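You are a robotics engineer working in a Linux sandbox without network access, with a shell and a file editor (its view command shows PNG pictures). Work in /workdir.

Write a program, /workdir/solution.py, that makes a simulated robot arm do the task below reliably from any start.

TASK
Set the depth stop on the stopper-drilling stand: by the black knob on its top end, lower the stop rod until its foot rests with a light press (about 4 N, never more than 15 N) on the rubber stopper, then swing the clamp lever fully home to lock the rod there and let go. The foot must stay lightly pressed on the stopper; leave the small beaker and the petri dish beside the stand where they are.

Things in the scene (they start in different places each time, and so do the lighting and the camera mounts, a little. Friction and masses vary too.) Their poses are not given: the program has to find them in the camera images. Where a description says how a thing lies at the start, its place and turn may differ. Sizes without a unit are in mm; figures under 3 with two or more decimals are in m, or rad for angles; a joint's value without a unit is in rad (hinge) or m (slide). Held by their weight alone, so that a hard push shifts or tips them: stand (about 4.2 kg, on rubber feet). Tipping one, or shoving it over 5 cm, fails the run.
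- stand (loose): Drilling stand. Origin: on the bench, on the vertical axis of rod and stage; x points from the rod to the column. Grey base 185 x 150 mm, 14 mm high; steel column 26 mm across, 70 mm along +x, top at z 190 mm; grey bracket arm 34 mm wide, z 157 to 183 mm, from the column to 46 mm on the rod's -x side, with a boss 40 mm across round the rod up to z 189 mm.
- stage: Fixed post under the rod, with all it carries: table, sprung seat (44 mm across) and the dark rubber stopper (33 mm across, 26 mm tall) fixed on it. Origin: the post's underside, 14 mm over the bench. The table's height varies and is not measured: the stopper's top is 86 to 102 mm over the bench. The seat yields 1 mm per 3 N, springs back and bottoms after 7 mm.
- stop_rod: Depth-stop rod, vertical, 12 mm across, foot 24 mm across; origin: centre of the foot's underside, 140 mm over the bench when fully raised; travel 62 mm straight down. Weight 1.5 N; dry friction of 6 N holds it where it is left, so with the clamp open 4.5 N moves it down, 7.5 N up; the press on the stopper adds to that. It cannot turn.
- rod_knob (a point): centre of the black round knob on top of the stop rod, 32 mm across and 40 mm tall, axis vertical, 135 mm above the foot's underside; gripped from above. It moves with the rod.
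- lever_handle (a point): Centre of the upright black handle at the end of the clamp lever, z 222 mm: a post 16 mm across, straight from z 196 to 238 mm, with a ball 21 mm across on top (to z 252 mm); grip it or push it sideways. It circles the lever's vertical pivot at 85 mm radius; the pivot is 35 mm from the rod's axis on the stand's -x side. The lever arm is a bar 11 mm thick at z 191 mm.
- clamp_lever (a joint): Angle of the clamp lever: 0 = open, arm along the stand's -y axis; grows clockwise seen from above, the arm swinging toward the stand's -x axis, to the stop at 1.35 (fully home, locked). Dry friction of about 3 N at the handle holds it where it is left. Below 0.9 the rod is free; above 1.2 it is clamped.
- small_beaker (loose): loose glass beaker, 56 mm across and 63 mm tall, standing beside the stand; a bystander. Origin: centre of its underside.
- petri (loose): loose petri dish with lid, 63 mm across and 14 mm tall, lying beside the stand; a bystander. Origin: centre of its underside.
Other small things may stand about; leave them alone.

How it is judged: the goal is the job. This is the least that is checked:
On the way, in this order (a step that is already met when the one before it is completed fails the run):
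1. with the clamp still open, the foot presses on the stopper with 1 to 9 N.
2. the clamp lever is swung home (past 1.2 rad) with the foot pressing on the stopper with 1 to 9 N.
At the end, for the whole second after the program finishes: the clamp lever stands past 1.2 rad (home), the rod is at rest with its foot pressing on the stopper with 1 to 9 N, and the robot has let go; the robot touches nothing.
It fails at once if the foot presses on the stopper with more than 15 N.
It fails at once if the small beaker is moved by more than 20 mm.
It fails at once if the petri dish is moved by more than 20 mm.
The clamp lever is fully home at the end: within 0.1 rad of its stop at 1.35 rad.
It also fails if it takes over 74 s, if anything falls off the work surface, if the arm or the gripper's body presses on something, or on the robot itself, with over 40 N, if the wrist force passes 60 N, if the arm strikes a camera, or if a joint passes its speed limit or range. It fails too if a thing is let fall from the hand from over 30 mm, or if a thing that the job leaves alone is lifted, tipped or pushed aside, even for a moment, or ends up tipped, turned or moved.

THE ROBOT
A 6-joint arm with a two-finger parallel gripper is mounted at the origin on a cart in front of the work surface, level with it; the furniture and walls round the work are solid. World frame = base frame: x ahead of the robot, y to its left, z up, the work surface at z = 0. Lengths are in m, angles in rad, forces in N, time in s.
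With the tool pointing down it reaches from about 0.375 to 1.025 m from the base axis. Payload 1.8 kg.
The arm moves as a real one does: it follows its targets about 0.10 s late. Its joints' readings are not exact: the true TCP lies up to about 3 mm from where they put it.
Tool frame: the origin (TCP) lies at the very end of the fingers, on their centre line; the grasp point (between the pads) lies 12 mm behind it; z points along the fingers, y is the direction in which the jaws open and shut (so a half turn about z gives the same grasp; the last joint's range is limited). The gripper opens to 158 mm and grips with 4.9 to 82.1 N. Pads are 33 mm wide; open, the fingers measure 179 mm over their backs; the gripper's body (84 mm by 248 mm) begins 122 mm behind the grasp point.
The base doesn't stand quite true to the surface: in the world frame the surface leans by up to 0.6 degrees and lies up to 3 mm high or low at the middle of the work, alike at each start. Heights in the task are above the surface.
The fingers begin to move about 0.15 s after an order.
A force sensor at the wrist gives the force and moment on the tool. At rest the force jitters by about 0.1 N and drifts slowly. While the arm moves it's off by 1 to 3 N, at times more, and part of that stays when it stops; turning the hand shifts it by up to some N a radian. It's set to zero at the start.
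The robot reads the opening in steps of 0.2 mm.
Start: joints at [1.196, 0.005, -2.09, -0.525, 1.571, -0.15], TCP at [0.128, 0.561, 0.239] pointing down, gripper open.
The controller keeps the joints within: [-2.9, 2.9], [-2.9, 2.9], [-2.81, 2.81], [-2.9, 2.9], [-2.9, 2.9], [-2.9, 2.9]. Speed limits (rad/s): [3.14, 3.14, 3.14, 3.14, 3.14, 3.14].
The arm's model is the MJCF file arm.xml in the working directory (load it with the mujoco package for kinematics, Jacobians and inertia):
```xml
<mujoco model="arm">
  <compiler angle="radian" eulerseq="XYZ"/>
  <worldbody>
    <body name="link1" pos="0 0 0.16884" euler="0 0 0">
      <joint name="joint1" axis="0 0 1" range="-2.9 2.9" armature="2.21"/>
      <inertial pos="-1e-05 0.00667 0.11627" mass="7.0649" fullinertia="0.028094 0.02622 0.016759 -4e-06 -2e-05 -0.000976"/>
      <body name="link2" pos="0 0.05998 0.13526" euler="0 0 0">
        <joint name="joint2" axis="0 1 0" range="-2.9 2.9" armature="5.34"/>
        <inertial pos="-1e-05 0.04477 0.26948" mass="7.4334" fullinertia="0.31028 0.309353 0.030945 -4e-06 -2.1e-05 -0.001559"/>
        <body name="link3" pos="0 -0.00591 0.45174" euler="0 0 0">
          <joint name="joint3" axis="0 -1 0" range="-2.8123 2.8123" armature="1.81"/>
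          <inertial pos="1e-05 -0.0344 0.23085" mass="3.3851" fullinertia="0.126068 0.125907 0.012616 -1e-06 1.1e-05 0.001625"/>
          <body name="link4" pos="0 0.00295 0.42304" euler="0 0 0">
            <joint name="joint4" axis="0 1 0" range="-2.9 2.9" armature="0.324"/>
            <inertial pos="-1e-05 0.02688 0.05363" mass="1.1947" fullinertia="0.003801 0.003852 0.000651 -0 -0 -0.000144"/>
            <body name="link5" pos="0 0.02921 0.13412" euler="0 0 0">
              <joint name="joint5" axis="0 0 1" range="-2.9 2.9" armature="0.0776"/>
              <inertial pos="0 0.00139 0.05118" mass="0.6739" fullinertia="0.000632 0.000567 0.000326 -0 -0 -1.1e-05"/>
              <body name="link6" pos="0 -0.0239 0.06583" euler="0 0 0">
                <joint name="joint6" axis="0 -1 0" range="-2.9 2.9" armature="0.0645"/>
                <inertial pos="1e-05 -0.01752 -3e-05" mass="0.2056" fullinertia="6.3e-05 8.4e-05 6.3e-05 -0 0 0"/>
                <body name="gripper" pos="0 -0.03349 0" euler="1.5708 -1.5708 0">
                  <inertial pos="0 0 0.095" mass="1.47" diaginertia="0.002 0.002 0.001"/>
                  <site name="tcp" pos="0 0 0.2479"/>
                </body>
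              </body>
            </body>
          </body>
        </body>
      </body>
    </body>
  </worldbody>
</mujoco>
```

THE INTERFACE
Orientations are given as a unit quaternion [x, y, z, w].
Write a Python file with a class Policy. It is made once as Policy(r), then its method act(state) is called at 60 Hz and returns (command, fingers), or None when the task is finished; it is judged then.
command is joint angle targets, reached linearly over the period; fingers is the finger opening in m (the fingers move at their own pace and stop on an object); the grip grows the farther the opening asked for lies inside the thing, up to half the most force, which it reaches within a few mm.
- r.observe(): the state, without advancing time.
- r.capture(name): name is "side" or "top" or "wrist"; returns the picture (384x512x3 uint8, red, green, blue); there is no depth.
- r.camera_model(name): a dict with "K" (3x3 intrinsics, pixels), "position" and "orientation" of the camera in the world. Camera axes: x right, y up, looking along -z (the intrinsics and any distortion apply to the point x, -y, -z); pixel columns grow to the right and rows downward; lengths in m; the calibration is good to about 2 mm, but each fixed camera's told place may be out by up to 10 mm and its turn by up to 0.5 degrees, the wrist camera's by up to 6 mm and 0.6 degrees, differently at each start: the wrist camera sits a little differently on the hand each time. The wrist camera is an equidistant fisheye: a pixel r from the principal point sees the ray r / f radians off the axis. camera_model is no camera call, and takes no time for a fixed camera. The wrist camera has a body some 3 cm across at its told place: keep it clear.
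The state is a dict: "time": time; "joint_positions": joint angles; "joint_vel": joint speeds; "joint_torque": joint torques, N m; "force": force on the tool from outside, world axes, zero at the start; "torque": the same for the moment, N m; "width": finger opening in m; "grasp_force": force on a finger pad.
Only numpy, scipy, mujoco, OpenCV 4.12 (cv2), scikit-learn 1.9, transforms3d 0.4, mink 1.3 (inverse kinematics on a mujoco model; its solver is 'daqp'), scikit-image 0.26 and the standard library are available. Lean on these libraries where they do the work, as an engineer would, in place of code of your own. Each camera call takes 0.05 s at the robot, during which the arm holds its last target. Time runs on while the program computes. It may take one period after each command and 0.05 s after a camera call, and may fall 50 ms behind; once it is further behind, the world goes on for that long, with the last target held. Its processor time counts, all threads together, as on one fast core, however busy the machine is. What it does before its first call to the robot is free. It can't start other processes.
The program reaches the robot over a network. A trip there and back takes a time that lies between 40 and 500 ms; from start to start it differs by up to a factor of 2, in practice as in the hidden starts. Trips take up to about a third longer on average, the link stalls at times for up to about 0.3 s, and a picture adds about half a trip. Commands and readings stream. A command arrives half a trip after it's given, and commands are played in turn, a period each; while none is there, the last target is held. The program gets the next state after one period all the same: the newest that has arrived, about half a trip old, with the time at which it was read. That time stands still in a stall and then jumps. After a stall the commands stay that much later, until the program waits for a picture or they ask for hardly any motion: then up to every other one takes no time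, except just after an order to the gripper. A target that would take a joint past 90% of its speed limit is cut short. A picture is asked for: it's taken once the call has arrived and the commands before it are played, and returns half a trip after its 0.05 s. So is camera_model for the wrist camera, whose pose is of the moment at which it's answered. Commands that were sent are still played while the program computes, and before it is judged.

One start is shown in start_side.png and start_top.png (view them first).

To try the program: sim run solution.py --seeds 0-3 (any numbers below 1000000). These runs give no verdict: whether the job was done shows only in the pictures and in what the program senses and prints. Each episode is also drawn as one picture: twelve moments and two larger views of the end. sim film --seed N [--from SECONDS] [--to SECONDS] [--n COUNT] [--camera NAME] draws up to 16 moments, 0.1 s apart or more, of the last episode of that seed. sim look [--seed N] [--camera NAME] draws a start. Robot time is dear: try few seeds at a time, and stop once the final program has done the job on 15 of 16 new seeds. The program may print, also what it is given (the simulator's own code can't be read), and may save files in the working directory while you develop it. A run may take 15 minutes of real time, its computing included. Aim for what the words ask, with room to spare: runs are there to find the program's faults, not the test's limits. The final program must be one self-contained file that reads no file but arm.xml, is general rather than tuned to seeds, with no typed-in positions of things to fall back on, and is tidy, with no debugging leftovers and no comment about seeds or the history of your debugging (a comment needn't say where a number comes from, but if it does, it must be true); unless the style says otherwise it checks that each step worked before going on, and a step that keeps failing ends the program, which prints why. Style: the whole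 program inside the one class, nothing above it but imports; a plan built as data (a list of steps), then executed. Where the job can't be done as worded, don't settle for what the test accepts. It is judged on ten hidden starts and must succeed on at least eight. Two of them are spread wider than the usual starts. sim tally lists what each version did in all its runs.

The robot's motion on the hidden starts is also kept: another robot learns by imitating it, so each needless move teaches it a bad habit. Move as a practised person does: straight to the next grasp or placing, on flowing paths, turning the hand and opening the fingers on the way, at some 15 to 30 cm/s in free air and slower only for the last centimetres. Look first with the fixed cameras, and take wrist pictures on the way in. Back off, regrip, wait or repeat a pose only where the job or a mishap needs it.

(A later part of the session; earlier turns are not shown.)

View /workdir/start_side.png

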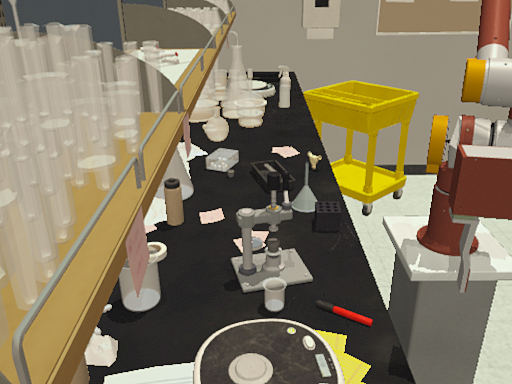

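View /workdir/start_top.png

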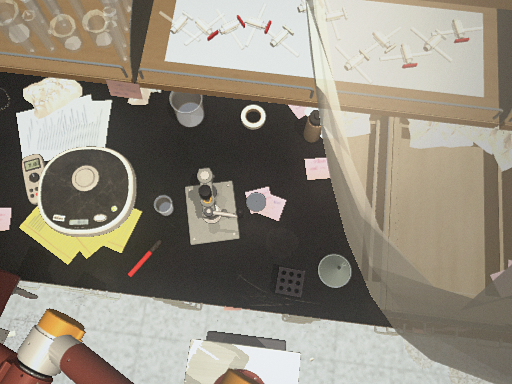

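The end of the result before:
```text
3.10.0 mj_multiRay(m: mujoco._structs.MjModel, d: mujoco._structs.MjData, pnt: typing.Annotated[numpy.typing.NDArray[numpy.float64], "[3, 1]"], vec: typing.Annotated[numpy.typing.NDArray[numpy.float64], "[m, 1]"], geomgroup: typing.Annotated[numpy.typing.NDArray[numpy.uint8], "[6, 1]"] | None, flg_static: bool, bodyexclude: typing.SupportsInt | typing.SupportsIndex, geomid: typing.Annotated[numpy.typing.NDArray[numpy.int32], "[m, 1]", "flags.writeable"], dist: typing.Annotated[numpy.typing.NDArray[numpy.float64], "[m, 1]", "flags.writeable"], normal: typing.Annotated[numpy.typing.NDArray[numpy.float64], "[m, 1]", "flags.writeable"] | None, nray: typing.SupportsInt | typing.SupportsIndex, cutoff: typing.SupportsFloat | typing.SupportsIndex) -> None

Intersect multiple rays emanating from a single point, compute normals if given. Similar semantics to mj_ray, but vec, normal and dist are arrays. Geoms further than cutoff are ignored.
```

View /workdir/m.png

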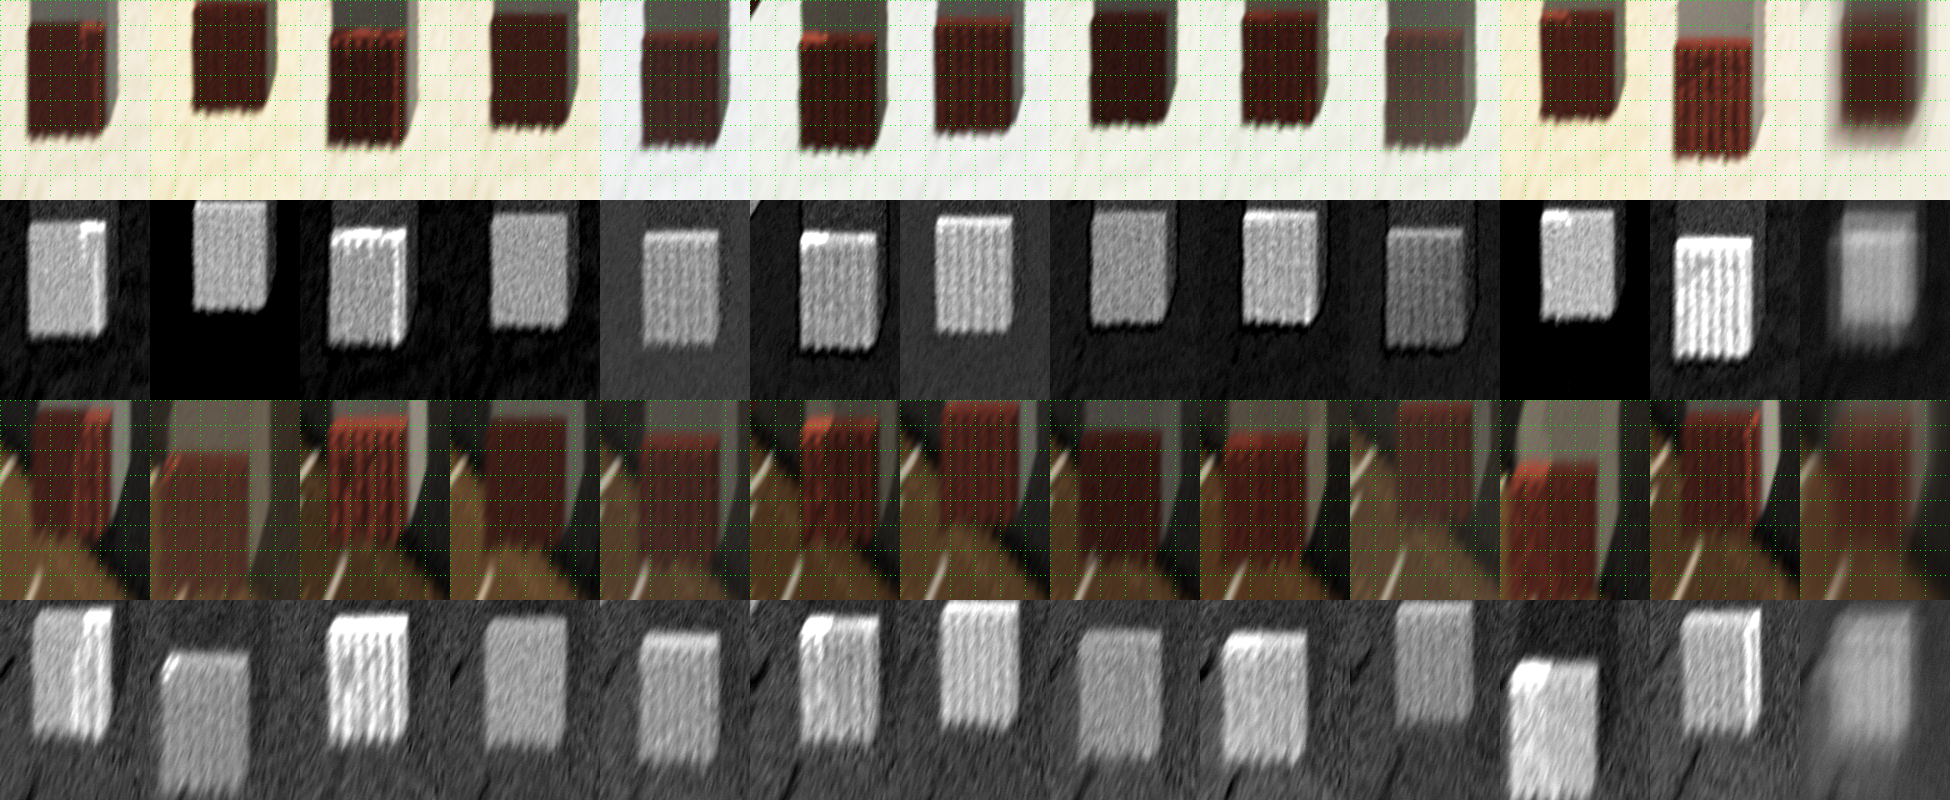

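```bash
cd /workdir; cat > solution.py <<'E'
from collections import deque
from types import SimpleNamespace

import cv2
import mink
import mujoco
import numpy as np
from scipy.interpolate import BSpline
from scipy.ndimage import map_coordinates, uniform_filter1d
from scipy.optimize import least_squares
from scipy.spatial.transform import Rotation


class Policy:
    """Sets the depth stop: lowers the rod onto the stopper by feel, then locks the clamp.

    A hand pose is (x, y, z, yaw, lean). At yaw 0 the jaws close along y; a positive lean
    tips the hand about the jaw axis, its body toward the robot.
    A stand estimate is (x, y, z, roll, pitch, yaw, lever angle, rod drop).
    """

    DT = 1 / 60
    TRIES = 3
    TIME_LIMIT = 68.0
    UP = np.array([0, 0, 1.0, 0, 0])
    YAW, LEVER, DROP = 5, 6, 7

    # The stand, in its own frame, with the rod fully raised.
    BASE_X, BASE_HALF, BASE_Z = 0.0075, (0.0925, 0.075), (0.003, 0.014)
    PIVOT_X, LEVER_RADIUS, LEVER_HOME = -0.035, 0.085, 1.35
    BAR_Z, BAR_RADIUS = 0.191, 0.0055
    HANDLE_Z, HANDLE_TOP, HANDLE_WIDTH = 0.224, 0.252, 0.021
    KNOB_Z, KNOB_TOP, KNOB_WIDTH = 0.275, 0.295, 0.032
    STOPPER_GAP = (0.038, 0.054)
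    SEAT_STIFFNESS = 3000.0
    PRESS = 4.0
    # Upright cylinders: x, radius, bottom, top, moves with the rod, and shade against what
    # lies behind (1 lighter, -1 darker, 0 either, None if it only hides other parts).
    CYLINDERS = (
        (0.070, 0.0130, 0.025, 0.152, False, 0),  # column
        (0.070, 0.0220, 0.152, 0.188, False, 0),  # column head
        (0.070, 0.0130, 0.189, 0.190, False, 1),  # column top
        (0.0, 0.0200, 0.153, 0.189, False, None),  # boss
        (-0.035, 0.0125, 0.185, 0.197, False, -1),  # lever hub
        (-0.035, 0.0060, 0.198, 0.200, False, 1),  # pivot pin
        (0.0, 0.0220, 0.014, 0.094, False, None),  # stage
        (0.0, 0.0120, 0.140, 0.146, True, 0),  # foot
        (0.0, 0.0060, 0.146, 0.255, True, 0),  # rod
        (0.0, 0.0160, 0.255, 0.295, True, -1),  # knob
    )

    # The hand keeps out of the space ahead and above, where a shelf overhangs the bench.
    KEEP_OUT_X, KEEP_OUT_Z = 0.65, 0.44
    BODY_CORNERS = np.array([(x, y, z) for x in (-0.042, 0.042) for y in (-0.124, 0.124)
                             for z in np.linspace(-0.134, -0.248, 7)])
    OPENING = 0.058

    def __init__(self, r):
        self.r = r
        self.arm = mujoco.MjModel.from_xml_path("arm.xml")
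        self.arm_data = mujoco.MjData(self.arm)
        self.ik = mink.Configuration(self.arm)
        self.ik_task = mink.FrameTask("tcp", "site", position_cost=1.0, orientation_cost=0.3)
        self.ik_limits = [mink.ConfigurationLimit(self.arm)]
        self.solid = self.build_solid()
        self.solid_data = mujoco.MjData(self.solid)

        self.state = r.observe()
        self.readings = deque(maxlen=60)
        self.ik.update(np.array(self.state["joint_positions"]))
        position, axes = self.tool_frame(self.state)
        self.pose = np.r_[position, np.arctan2(axes[1, 0], axes[0, 0]), np.arcsin(axes[2, 0])]
        self.fingers = self.state["width"]
        self.stand = self.side_view = self.mount = self.force_zero = None

        # Name, action, and what to do before another try. An action returns why it failed.
        self.plan = [
            ("find the stand", self.survey, None),
            ("calibrate the wrist camera", self.calibrate, None),
            ("measure the stand", self.measure, self.survey),
            ("grip the knob", self.grip_knob, self.look_again),
            ("lower the rod", self.lower_rod, self.raise_rod),
            ("let go of the knob", self.release, None),
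            ("grip the handle", self.grip_handle, self.look_again),
            ("swing the lever home", self.swing_lever, self.regrip_handle),
            ("let go of the handle", self.release, None),
            ("move clear", self.withdraw, None),
        ]
        self.runner = self.execute()

    def act(self, state):
        self.state = state
        if not self.readings or state["time"] > self.readings[-1][0]:
            self.readings.append(np.r_[state["time"], self.tool_frame(state)[0], state["force"]])
        return next(self.runner, None)

    def execute(self):
        for name, action, recover in self.plan:
            for attempt in range(1, self.TRIES + 1):
                fault = yield from action()
                if not fault:
                    break
                if attempt == self.TRIES or self.state["time"] > self.TIME_LIMIT:
                    print(f"Stopped, could not {name}: {fault}.")
                    if self.fingers < self.OPENING:
                        yield from self.release()
                        yield from self.withdraw()
                    return
                print(f"Trying again to {name}: {fault}.")
                if recover:
                    yield from recover()
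        print("Depth stop set and locked.")

    # ------------------------------------------------------------------ steps

    def survey(self):
        """Finds the base roughly, in both fixed cameras at once."""
        views = []
        for name in ("top", "side"):
            model = self.r.camera_model(name)
            axes = Rotation.from_quat(model["orientation"]).as_matrix()
            views.append(self.make_view(self.r.capture(name), model["K"], model["position"], axes))
        self.side_view = views[1]
        found, score = self.find_base(views, (0.57, 0.0), (0.24, 0.42), 0.004,
                                      np.radians(np.arange(-90, 90, 3)))
        yield self.command(self.pose)
        if score < 0.12:
            return "no outline like its base in the fixed cameras"
        self.stand = found

    def calibrate(self):
        """Corrects the wrist camera's told mount from where it sees the red finger pads."""
        model = self.r.camera_model("wrist")
        picture = self.r.capture("wrist")
        state = self.r.observe()
        yield self.command(self.pose)
        origin, tool = self.tool_frame(state)
        place = (model["position"] - origin) @ tool
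        axes = tool.T @ Rotation.from_quat(model["orientation"]).as_matrix()
        pads = np.array([[(x, side * state["width"] / 2, z) for x, z in
                          ((-0.015, -0.003), (0.015, -0.003), (0.015, -0.051), (-0.015, -0.051))]
                         for side in (-1, 1)])

        def mount(error):
            return SimpleNamespace(K=model["K"], fisheye=True, position=place + 0.003 * error[:3],
                                   axes=Rotation.from_rotvec(0.005 * error[3:]).as_matrix() @ axes)

        def centres(error):
            moments = map(cv2.moments, self.project(mount(error), pads).astype(np.float32))
            return np.array([(m["m10"] / m["m00"], m["m01"] / m["m00"]) for m in moments])

        redness = cv2.GaussianBlur(picture @ np.float32([1, -2, 1]), (0, 0), 0.8)
        seen = []
        for u, v in centres(np.zeros(6)).astype(int):
            window = redness[v - 45:v + 45, u - 28:u + 28]
            level = (np.percentile(window, 90) + np.percentile(window, 60)) / 2
            _, _, stats, middles = cv2.connectedComponentsWithStats(np.uint8(window > level))
            if len(stats) < 2:
                return "a finger pad does not show"
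            seen.append(middles[1 + stats[1:, cv2.CC_STAT_AREA].argmax()] + (u - 28, v - 45))
        fit = least_squares(lambda e: np.r_[(centres(e - 1) - seen).ravel() / 0.4, e - 1],
                            np.ones(6), jac=lambda e: np.vstack(
                                [self.jacobian(lambda d: centres(d).ravel(), e - 1, 0.1) / 0.4,
                                 np.eye(6)]))
        if fit.cost > 20:
            return "the finger pads are not where they should be"
        self.mount = mount(fit.x - 1)

    def measure(self):
        """Measures stand, lever and rod in a wrist picture from just short of the knob."""
        yaw, lean = self.choose_attitude([self.knob()], [0.0])
        spot = np.r_[self.knob()[:2] + (-0.075, 0.14), self.KNOB_TOP + 0.035, yaw, lean]
        via = (self.pose + spot) / 2
        via[2] = spot[2]
        self.fingers = self.OPENING
        yield from self.travel([via, spot])
        picture = self.r.capture("wrist")
        origin, tool = self.tool_frame(self.r.observe())
        return self.locate(self.make_view(picture, self.mount.K, origin + tool @ self.mount.position,
                                          tool @ self.mount.axes, fisheye=True))

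    def grip_knob(self):
        grip = np.r_[self.knob() - (0, 0, 0.003), self.choose_attitude([self.knob()], [0.0])]
        yield from self.travel([grip + 0.058 * self.UP, grip + 0.022 * self.UP, grip], landing=0.025)
        return (yield from self.close_on(self.KNOB_WIDTH))

    def lower_rod(self):
        yield self.command(self.pose)

    def raise_rod(self):
        yield self.command(self.pose)

    def grip_handle(self):
        yield self.command(self.pose)

    def swing_lever(self):
        yield self.command(self.pose)

    def release(self):
        held = self.state["width"]
        self.fingers = self.OPENING
        for _ in range(150):
            yield self.command(self.pose)
            if self.state["width"] > min(held + 0.003, self.OPENING - 0.002):
                return None
        return "the fingers do not open"

    def withdraw(self):
        clear = self.pose.copy()
        clear[2] = self.clear_height() + 0.03
        yield from self.travel([clear])

    def look_again(self):
        yield from self.release()
        yield from self.withdraw()
        yield from self.measure()

    def regrip_handle(self):
        yield from self.look_again()
        yield from self.grip_handle()

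    # --------------------------------------------------------------- geometry

    @staticmethod
    def to_world(stand, points):
        return Rotation.from_euler("xyz", stand[3:6]).apply(points) + stand[:3]

    def knob(self):
        return self.to_world(self.stand, (0, 0, self.KNOB_Z - self.stand[self.DROP]))

    def handle(self, angle):
        return self.to_world(self.stand, (self.PIVOT_X - self.LEVER_RADIUS * np.sin(angle),
                                          -self.LEVER_RADIUS * np.cos(angle), self.HANDLE_Z))

    def clear_height(self):
        """Height of the tallest part of the stand."""
        return self.stand[2] + max(self.HANDLE_TOP, self.KNOB_TOP - self.stand[self.DROP])

    @staticmethod
    def hand_axes(yaw, lean):
        return Rotation.from_euler("xyz", (np.pi, -lean, yaw)).as_matrix()

    def tool_frame(self, state):
        self.arm_data.qpos[:] = state["joint_positions"]
        mujoco.mj_kinematics(self.arm, self.arm_data)
        tcp = self.arm_data.site("tcp")
        return tcp.xpos.copy(), tcp.xmat.reshape(3, 3).copy()

    def choose_attitude(self, places, turns):
        """The least yaw and lean that keep the hand off the shelf at these places and turns."""
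        corners = np.vstack([self.BODY_CORNERS, self.mount.position + 0.02 * np.eye(3)])

        def cost(attitude):
            yaw, lean = attitude
            points = np.vstack([place + corners @ self.hand_axes(yaw + turn, lean).T
                                for place, turn in zip(places, turns)])
            depth = np.minimum(points[:, 0] - self.KEEP_OUT_X, points[:, 2] - self.KEEP_OUT_Z)
            return 100 * max(depth.max(), 0) + lean + 0.5 * yaw

        return min(((yaw, lean) for yaw in (0, 0.3, 0.6) for lean in np.arange(0, 0.5, 0.06)),
                   key=cost)

    # ----------------------------------------------------------------- motion

    def command(self, pose):
        self.pose = np.array(pose)
        self.ik_task.set_target(mink.SE3.from_rotation_and_translation(
            mink.SO3.from_matrix(self.hand_axes(*pose[3:])), self.pose[:3]))
        for _ in range(2):
            step = mink.solve_ik(self.ik, [self.ik_task], 1.0, "daqp", 1e-6, limits=self.ik_limits)
            self.ik.integrate_inplace(step, 1.0)
        return self.ik.q, self.fingers

    def pace(self, distance, limit, acceleration=0.7):
        """Distance covered at each period, from rest to rest, within a speed limit per place."""
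        speed, gaps = np.r_[0, limit[1:-1], 0], np.diff(distance)
        reach = 2 * acceleration * np.abs(distance[:, None] - distance)
        speed = np.sqrt((speed ** 2 + reach).min(axis=1))
        times = np.r_[0, np.cumsum(2 * gaps / (speed[1:] + speed[:-1] + 1e-9))]
        ticks = np.arange(-4 * self.DT, times[-1] + 5 * self.DT, self.DT)
        return uniform_filter1d(np.interp(ticks, times, distance), 9, mode="nearest")

    def travel(self, poses, landing=0.0):
        """Moves through free air on a rounded path, slowly over the last `landing` metres."""
        control = np.array([self.pose, *poses])
        degree = min(2, len(poses))
        knots = np.r_[[0] * degree, np.linspace(0, 1, len(control) - degree + 1), [1] * degree]
        path = BSpline(knots, control, degree)(np.linspace(0, 1, 150))
        scaled = path * (1, 1, 1, 0.12, 0.2)
        distance = np.r_[0, np.cumsum(np.linalg.norm(np.diff(scaled, axis=0), axis=1) + 1e-9)]
        bend = np.gradient(np.gradient(scaled, distance, axis=0), distance, axis=0)
        limit = np.minimum(0.3, np.sqrt(0.9 / (np.linalg.norm(bend, axis=1) + 1e-6)))
        limit = np.minimum(limit, np.where(distance[-1] - distance < landing, 0.07, np.inf))
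        for covered in self.pace(distance, limit):
            yield self.command([np.interp(covered, distance, column) for column in path.T])

    #CONTACT

    # ----------------------------------------------------------------- vision

    @staticmethod
    def make_view(picture, K, position, axes, fisheye=False):
        grey = cv2.cvtColor(picture, cv2.COLOR_RGB2GRAY).astype(np.float32)
        return SimpleNamespace(grey=cv2.GaussianBlur(grey, (0, 0), 0.6), K=np.asarray(K),
                               position=np.asarray(position), axes=axes, fisheye=fisheye)

    @staticmethod
    def project(view, points):
        ray = (points - view.position) @ view.axes * (1, -1, -1)
        off_axis = np.hypot(ray[..., 0], ray[..., 1]) + 1e-12
        scale = np.arctan2(off_axis, ray[..., 2]) / off_axis if view.fisheye else 1 / ray[..., 2]
        return ray[..., :2] * scale[..., None] * view.K[0, 0] + view.K[:2, 2]

    @staticmethod
    def jacobian(function, x, step):
        value = function(x)
        return np.stack([(function(x + d) - value) / step for d in step * np.eye(len(x))], axis=-1)

    def find_base(self, views, middle, reach, cell, yaws):
        """Best match for the base's light rectangle on a grid of places and turns."""
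        margin = int(0.135 / cell)
        xs, ys = (m + cell * np.arange(-int(r / cell) - margin, int(r / cell) + margin + 1)
                  for m, r in zip(middle, reach))
        plane = np.stack(np.broadcast_arrays(xs[:, None], ys, self.BASE_Z[1]), axis=-1)
        slope = 0
        for view in views:
            flat = cv2.remap(np.log(view.grey + 10), self.project(view, plane).astype(np.float32),
                             None, cv2.INTER_LINEAR, borderMode=cv2.BORDER_REPLICATE)
            gx, gy = np.gradient(cv2.GaussianBlur(flat, (0, 0), 1.3))
            slope = slope + (gx + 1j * gy) / (np.hypot(gx, gy) + 0.08) / len(views)
        along = np.linspace(-0.9, 0.9, 9)
        rows, columns = len(xs) - 2 * margin, len(ys) - 2 * margin
        best, best_score = None, -np.inf
        for yaw in yaws:
            turn, score = complex(np.exp(1j * yaw)), 0
            for outward in (1, 1j, -1, -1j):
                inward = -slope * (turn * outward).conjugate()
                match = (inward.real - np.abs(inward.imag)) / (4 * len(along))
                unit = outward * (1 + 1j * along)
                side = self.BASE_X + unit.real * self.BASE_HALF[0] + 1j * unit.imag * self.BASE_HALF[1]
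                for point in np.round(side * turn / cell):
                    i, j = margin + int(point.real), margin + int(point.imag)
                    score = score + match[i:i + rows, j:j + columns]
            i, j = np.unravel_index(score.argmax(), score.shape)
            if score[i, j] > best_score:
                best = np.array([xs[i + margin], ys[j + margin], 0, 0, 0, yaw, 0, 0])
                best_score = score[i, j]
        return best, best_score

    def build_solid(self):
        """The stand as solid shapes, to work out which of its edges a camera can see."""
        geoms = {False: "", True: ""}
        for x, radius, bottom, top, moves, _ in self.CYLINDERS:
            geoms[moves] += f'<geom type="cylinder" size="{radius}" fromto="{x} 0 {bottom} {x} 0 {top}"/>'
        return mujoco.MjModel.from_xml_string(f"""
            <mujoco><worldbody>
              {geoms[False]}
              <geom type="box" pos="0.025 0 0.170" size="0.071 0.017 0.013"/>
              <body pos="{self.PIVOT_X} 0 0"><joint axis="0 0 -1"/>
                <geom type="cylinder" size="{self.BAR_RADIUS}"
                      fromto="0 0 {self.BAR_Z} 0 {-self.LEVER_RADIUS} {self.BAR_Z}"/>
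                <geom type="cylinder" size="0.010 0.030" pos="0 {-self.LEVER_RADIUS} 0.222"/>
              </body>
              <body><joint type="slide" axis="0 0 -1"/>{geoms[True]}</body>
            </worldbody></mujoco>""")

    def outline(self, view, stand):
        """Visible silhouette points in the stand's frame.

        A row holds: point, tangent, outward normal, shade, index of the joint that moves it.
        """
        eye = Rotation.from_euler("xyz", stand[3:6]).inv().apply(view.position - stand[:3])
        up, parts = np.array([0, 0, 1.0]), []

        def add(points, tangent, normal, shade, joint):
            parts.append(np.hstack([np.broadcast_to(column, (len(points), np.shape(column)[-1]))
                                    for column in (points, tangent, normal, [shade, joint])]))

        def add_rim(points, normal, bottom, top, shade, joint):
            near = ((eye - points) * normal).sum(axis=1) > 0
            add(points + np.outer(np.where(near, bottom, top), up), np.cross(up, normal), normal,
                shade, joint)

        for normal in np.array([(1.0, 0, 0), (-1, 0, 0), (0, 1, 0), (0, -1, 0)]):
            unit = normal + np.outer(np.linspace(-0.93, 0.93, 20), np.cross(up, normal))
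            add_rim(unit * (*self.BASE_HALF, 0) + (self.BASE_X, 0, 0), normal, *self.BASE_Z, 1, 0)
        for x, radius, bottom, top, moves, shade in self.CYLINDERS:
            if shade is None:
                continue
            centre, joint = np.array([x, 0, -moves * stand[self.DROP]]), moves * self.DROP
            angles = np.linspace(0, 2 * np.pi, int(radius * 2400), endpoint=False)
            ring = np.c_[np.cos(angles), np.sin(angles), 0 * angles]
            add_rim(centre + radius * ring, ring, bottom, top, shade, joint)
            across = np.cross(up, eye - centre)
            heights = np.arange(bottom + 0.004, top - 0.003, 0.005)
            for normal in np.outer((-1, 1), across / np.linalg.norm(across)):
                add(centre + radius * normal + np.outer(heights, up), up, normal, shade, joint)
        bar = np.array([-np.sin(stand[self.LEVER]), -np.cos(stand[self.LEVER]), 0])
        axis = (self.PIVOT_X, 0, self.BAR_Z) + np.outer(np.linspace(0.02, 0.07, 18), bar)
        across = np.cross(bar, eye - axis[0])
        for normal in np.outer((-1, 1), across / np.linalg.norm(across)):
            add(axis + self.BAR_RADIUS * normal, bar, normal, 1, self.LEVER)

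        edges = np.vstack(parts)
        rays = edges[:, :3] + 0.0005 * edges[:, 6:9] - eye
        lengths = np.linalg.norm(rays, axis=1)
        hit, depth = np.zeros(len(rays), np.int32), np.zeros(len(rays))
        self.solid_data.qpos[:] = stand[[self.LEVER, self.DROP]]
        mujoco.mj_kinematics(self.solid, self.solid_data)
        mujoco.mj_multiRay(self.solid, self.solid_data, eye, (rays / lengths[:, None]).ravel(),
                           None, True, -1, hit, depth, None, len(rays), 10.0)
        return edges[(hit < 0) | (depth > lengths - 0.0005)]

    def edge_pixels(self, view, edges, stand, change):
        """Where outline points fall in the picture after a small change of the estimate."""
        points, joint = edges[:, :3].copy(), edges[:, 10]
        swing = np.c_[points[:, 1], self.PIVOT_X - points[:, 0]]
        points[:, :2] += (joint == self.LEVER)[:, None] * change[self.LEVER] * swing
        points[:, 2] -= (joint == self.DROP) * change[self.DROP]
        return self.project(view, self.to_world(stand + change, points))

    def edge_contrast(self, view, edges, stand, offsets):
        """Picture normals of outline points, and the contrast at pixel offsets along them."""
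        at, along, out = (self.project(view, self.to_world(stand, edges[:, :3] + 1e-4 * step))
                          for step in (0, edges[:, 3:6], edges[:, 6:9]))
        normal = (along - at)[:, ::-1] * (1, -1)
        normal *= np.sign((normal * (out - at)).sum(axis=1, keepdims=True))
        normal /= np.linalg.norm(normal, axis=1, keepdims=True) + 1e-12
        inner, outer = (map_coordinates(view.grey.T, at.T[..., None] + normal.T[..., None] * (offsets + d),
                                        order=1, mode="nearest") for d in (-0.75, 0.75))
        shade = edges[:, 9:10]
        return normal, np.where(shade == 0, np.abs(inner - outer), shade * (inner - outer))

    def scan_joint(self, view, stand, joint, values):
        """The joint value at which the moving part's outline meets the most contrast."""
        def contrast(value):
            trial = stand.copy()
            trial[joint] = value
            edges = self.outline(view, trial)
            _, found = self.edge_contrast(view, edges[edges[:, 10] == joint], trial, np.zeros(1))
            return np.tanh(found / 40).sum()

        return max(values, key=contrast)

    def fit_outline(self, view, stand, radii, skip=()):
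        """Pulls the outline onto the picture's edges; also gives the matched points per part."""
        spread = np.array([1, 1, 0.004, 0.005, 0.005, 10, 10, 1])
        level = np.array([0, 0, 1, 1, 1, 0, 0, 0])
        for radius in radii:
            edges = self.outline(view, stand)
            edges = edges[~np.isin(edges[:, 10], skip)]
            offsets = np.arange(-radius, radius + 0.1, 0.2)
            normal, contrast = self.edge_contrast(view, edges, stand, offsets)
            miss = offsets[contrast.argmax(axis=1)]
            trust = np.clip((contrast.max(axis=1) - 5) / 15, 0, 1) * (np.abs(miss) < radius - 0.1)
            slope = self.jacobian(
                lambda d: (self.edge_pixels(view, edges, stand, d) * normal).sum(axis=1),
                np.zeros(8), 1e-5)
            change = np.zeros(8)
            for _ in range(6):
                weight = trust / (1 + ((miss - slope @ change) / (0.25 * radius)) ** 2)
                change = np.linalg.solve(slope.T * weight @ slope + np.diag(spread ** -2),
                                         slope.T * weight @ miss - level * stand / spread ** 2)
            stand = stand + change
        matched = trust * (np.abs(miss - slope @ change) < 0.8)
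        return stand, np.bincount(edges[:, 10].astype(int), matched, minlength=8)

    def fit_stand(self, view, guess, lever_angles):
        """Fits the whole stand in one view: base, then fixed parts, then lever and rod."""
        yaws = guess[self.YAW] + np.radians(np.arange(-6, 7, 1.5))
        stand, _ = self.find_base([view], guess[:2], (0.04, 0.04), 0.002, yaws)
        stand[self.LEVER:] = guess[self.LEVER:]
        stand, _ = self.fit_outline(view, stand, (4, 3), skip=(self.LEVER, self.DROP))
        stand[self.LEVER] = self.scan_joint(view, stand, self.LEVER, lever_angles)
        stand[self.DROP] = self.scan_joint(view, stand, self.DROP, np.arange(0, 0.06, 0.003))
        return self.fit_outline(view, stand, (3, 2, 2))

    def locate(self, view):
        """Updates the estimate from a wrist view; the side view cross-checks the rod's height."""
        stand, matched = self.fit_stand(view, self.stand, np.arange(0, self.LEVER_HOME, 0.04))
        if matched[0] < 55 or matched[self.LEVER] < 12:
            return "its outline does not match the wrist picture"
        side, side_matched = self.fit_stand(self.side_view, stand, [stand[self.LEVER]])
        self.stand = stand
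        return None
E
cat > tv.py <<'E'
import pickle,glob,cv2,numpy as np,time,sys
from solution import Policy
np.set_printoptions(precision=4,suppress=True,linewidth=150)
class R:
    def __init__(s,d):s.d=d
    def observe(s):return s.d['state']
    def capture(s,n):return s.d[n][0]
    def camera_model(s,n):return s.d[n][1]
def draw(p,v,im,st,h,S=640):
    e=p.outline(v,st);uv=p.edge_pixels(v,e,st,np.zeros(8));c=np.maximum(((uv.max(0)+uv.min(0))/2).astype(int)-h,0);k=S/2/h
    a=cv2.resize(im[c[1]:c[1]+2*h,c[0]:c[0]+2*h,::-1],(S,S),interpolation=cv2.INTER_CUBIC)
    for q in uv:cv2.circle(a,tuple(((q-c+.5)*k).astype(int).tolist()),1,(0,0,255),-1)
    return a
if __name__=='__main__':
  cols=[]
  for f in sorted(glob.glob('data/w_*')):
    d=pickle.load(open(f,'rb'));p=Policy(R(d));list(p.survey());list(p.calibrate());print(p.stand,p.mount.position);col=[]
    for im,c,st,_ in d['views'][::-1]:
        o,T=p.tool_frame(st);v=p.make_view(im,p.mount.K,o+T@p.mount.position,T@p.mount.axes,True)
        t=time.time();s,m=p.fit_stand(v,p.stand,np.arange(0,1.35,.04));print(' w',s,m[[0,6,7]],p.to_world(s,(0,0,.275)),time.time()-t)
    col.append(draw(p,v,im,s,90))
    t=time.time();s2,m=p.fit_stand(p.side_view,s,[s[6]]);print(' s',s2,m[[0,6,7]],time.time()-t);col.append(draw(p,p.side_view,d['side'][0],s2,65));cols.append(np.vstack(col))
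  cv2.imwrite('m.png',np.hstack(cols))
E
python tv.py
```

View /workdir/m.png

```text
[0.494  0.128  0.     0.     0.     0.2094 0.     0.    ] [ 0.0784  0.024  -0.2257]
 w [ 0.5028  0.1169 -0.0018  0.0064 -0.0087  0.2093  0.0993  0.0138] [129.8151  23.      40.    ] [0.5009 0.1146 0.2731] 0.13211393356323242
 w [ 0.5035  0.1168 -0.0004  0.0028 -0.0071  0.2079  0.1073  0.0041] [135.1621  36.      21.1601] [0.5017 0.1156 0.2746] 0.1297919750213623
 s [ 0.5001  0.109   0.0007  0.0037 -0.0052  0.1926  0.0832  0.0116] [188.8071  32.      57.3719] 0.06726908683776855
[ 0.506  -0.092   0.      0.      0.     -0.5236  0.      0.    ] [ 0.0797  0.0195 -0.2272]
 w [ 0.5034 -0.0982 -0.0012  0.0106 -0.0066 -0.488   0.4206  0.0139] [129.4078   5.      37.    ] [ 0.5004 -0.1     0.2738] 0.12567591667175293
 w [ 0.5036 -0.0982 -0.0014  0.0105 -0.0039 -0.4899  0.1317  0.012 ] [133.2064  34.      17.    ] [ 0.5013 -0.1003  0.2735] 0.12729167938232422
 s [ 0.5148 -0.0923 -0.0095  0.0035 -0.0036 -0.4859  0.1509  0.0099] [181.4384  36.      51.7849] 0.06285285949707031
[0.562  0.036  0.     0.     0.     0.1047 0.     0.    ] [ 0.0787  0.0194 -0.2253]
 w [ 0.5591  0.0385 -0.0003  0.0149 -0.0078  0.0952  0.2257  0.0044] [132.4712  32.      37.    ] [0.5574 0.0343 0.2747] 0.12688708305358887
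 w [ 0.56    0.0386  0.0003  0.0122 -0.0093  0.0972  0.2262  0.0026] [138.3765  34.      16.3307] [0.5577 0.035  0.2753] 0.12495040893554688
 s [ 0.5583  0.0402 -0.0069  0.0027 -0.0013  0.1039  0.2254  0.0002] [169.9095  32.      51.8618] 0.06362605094909668
```

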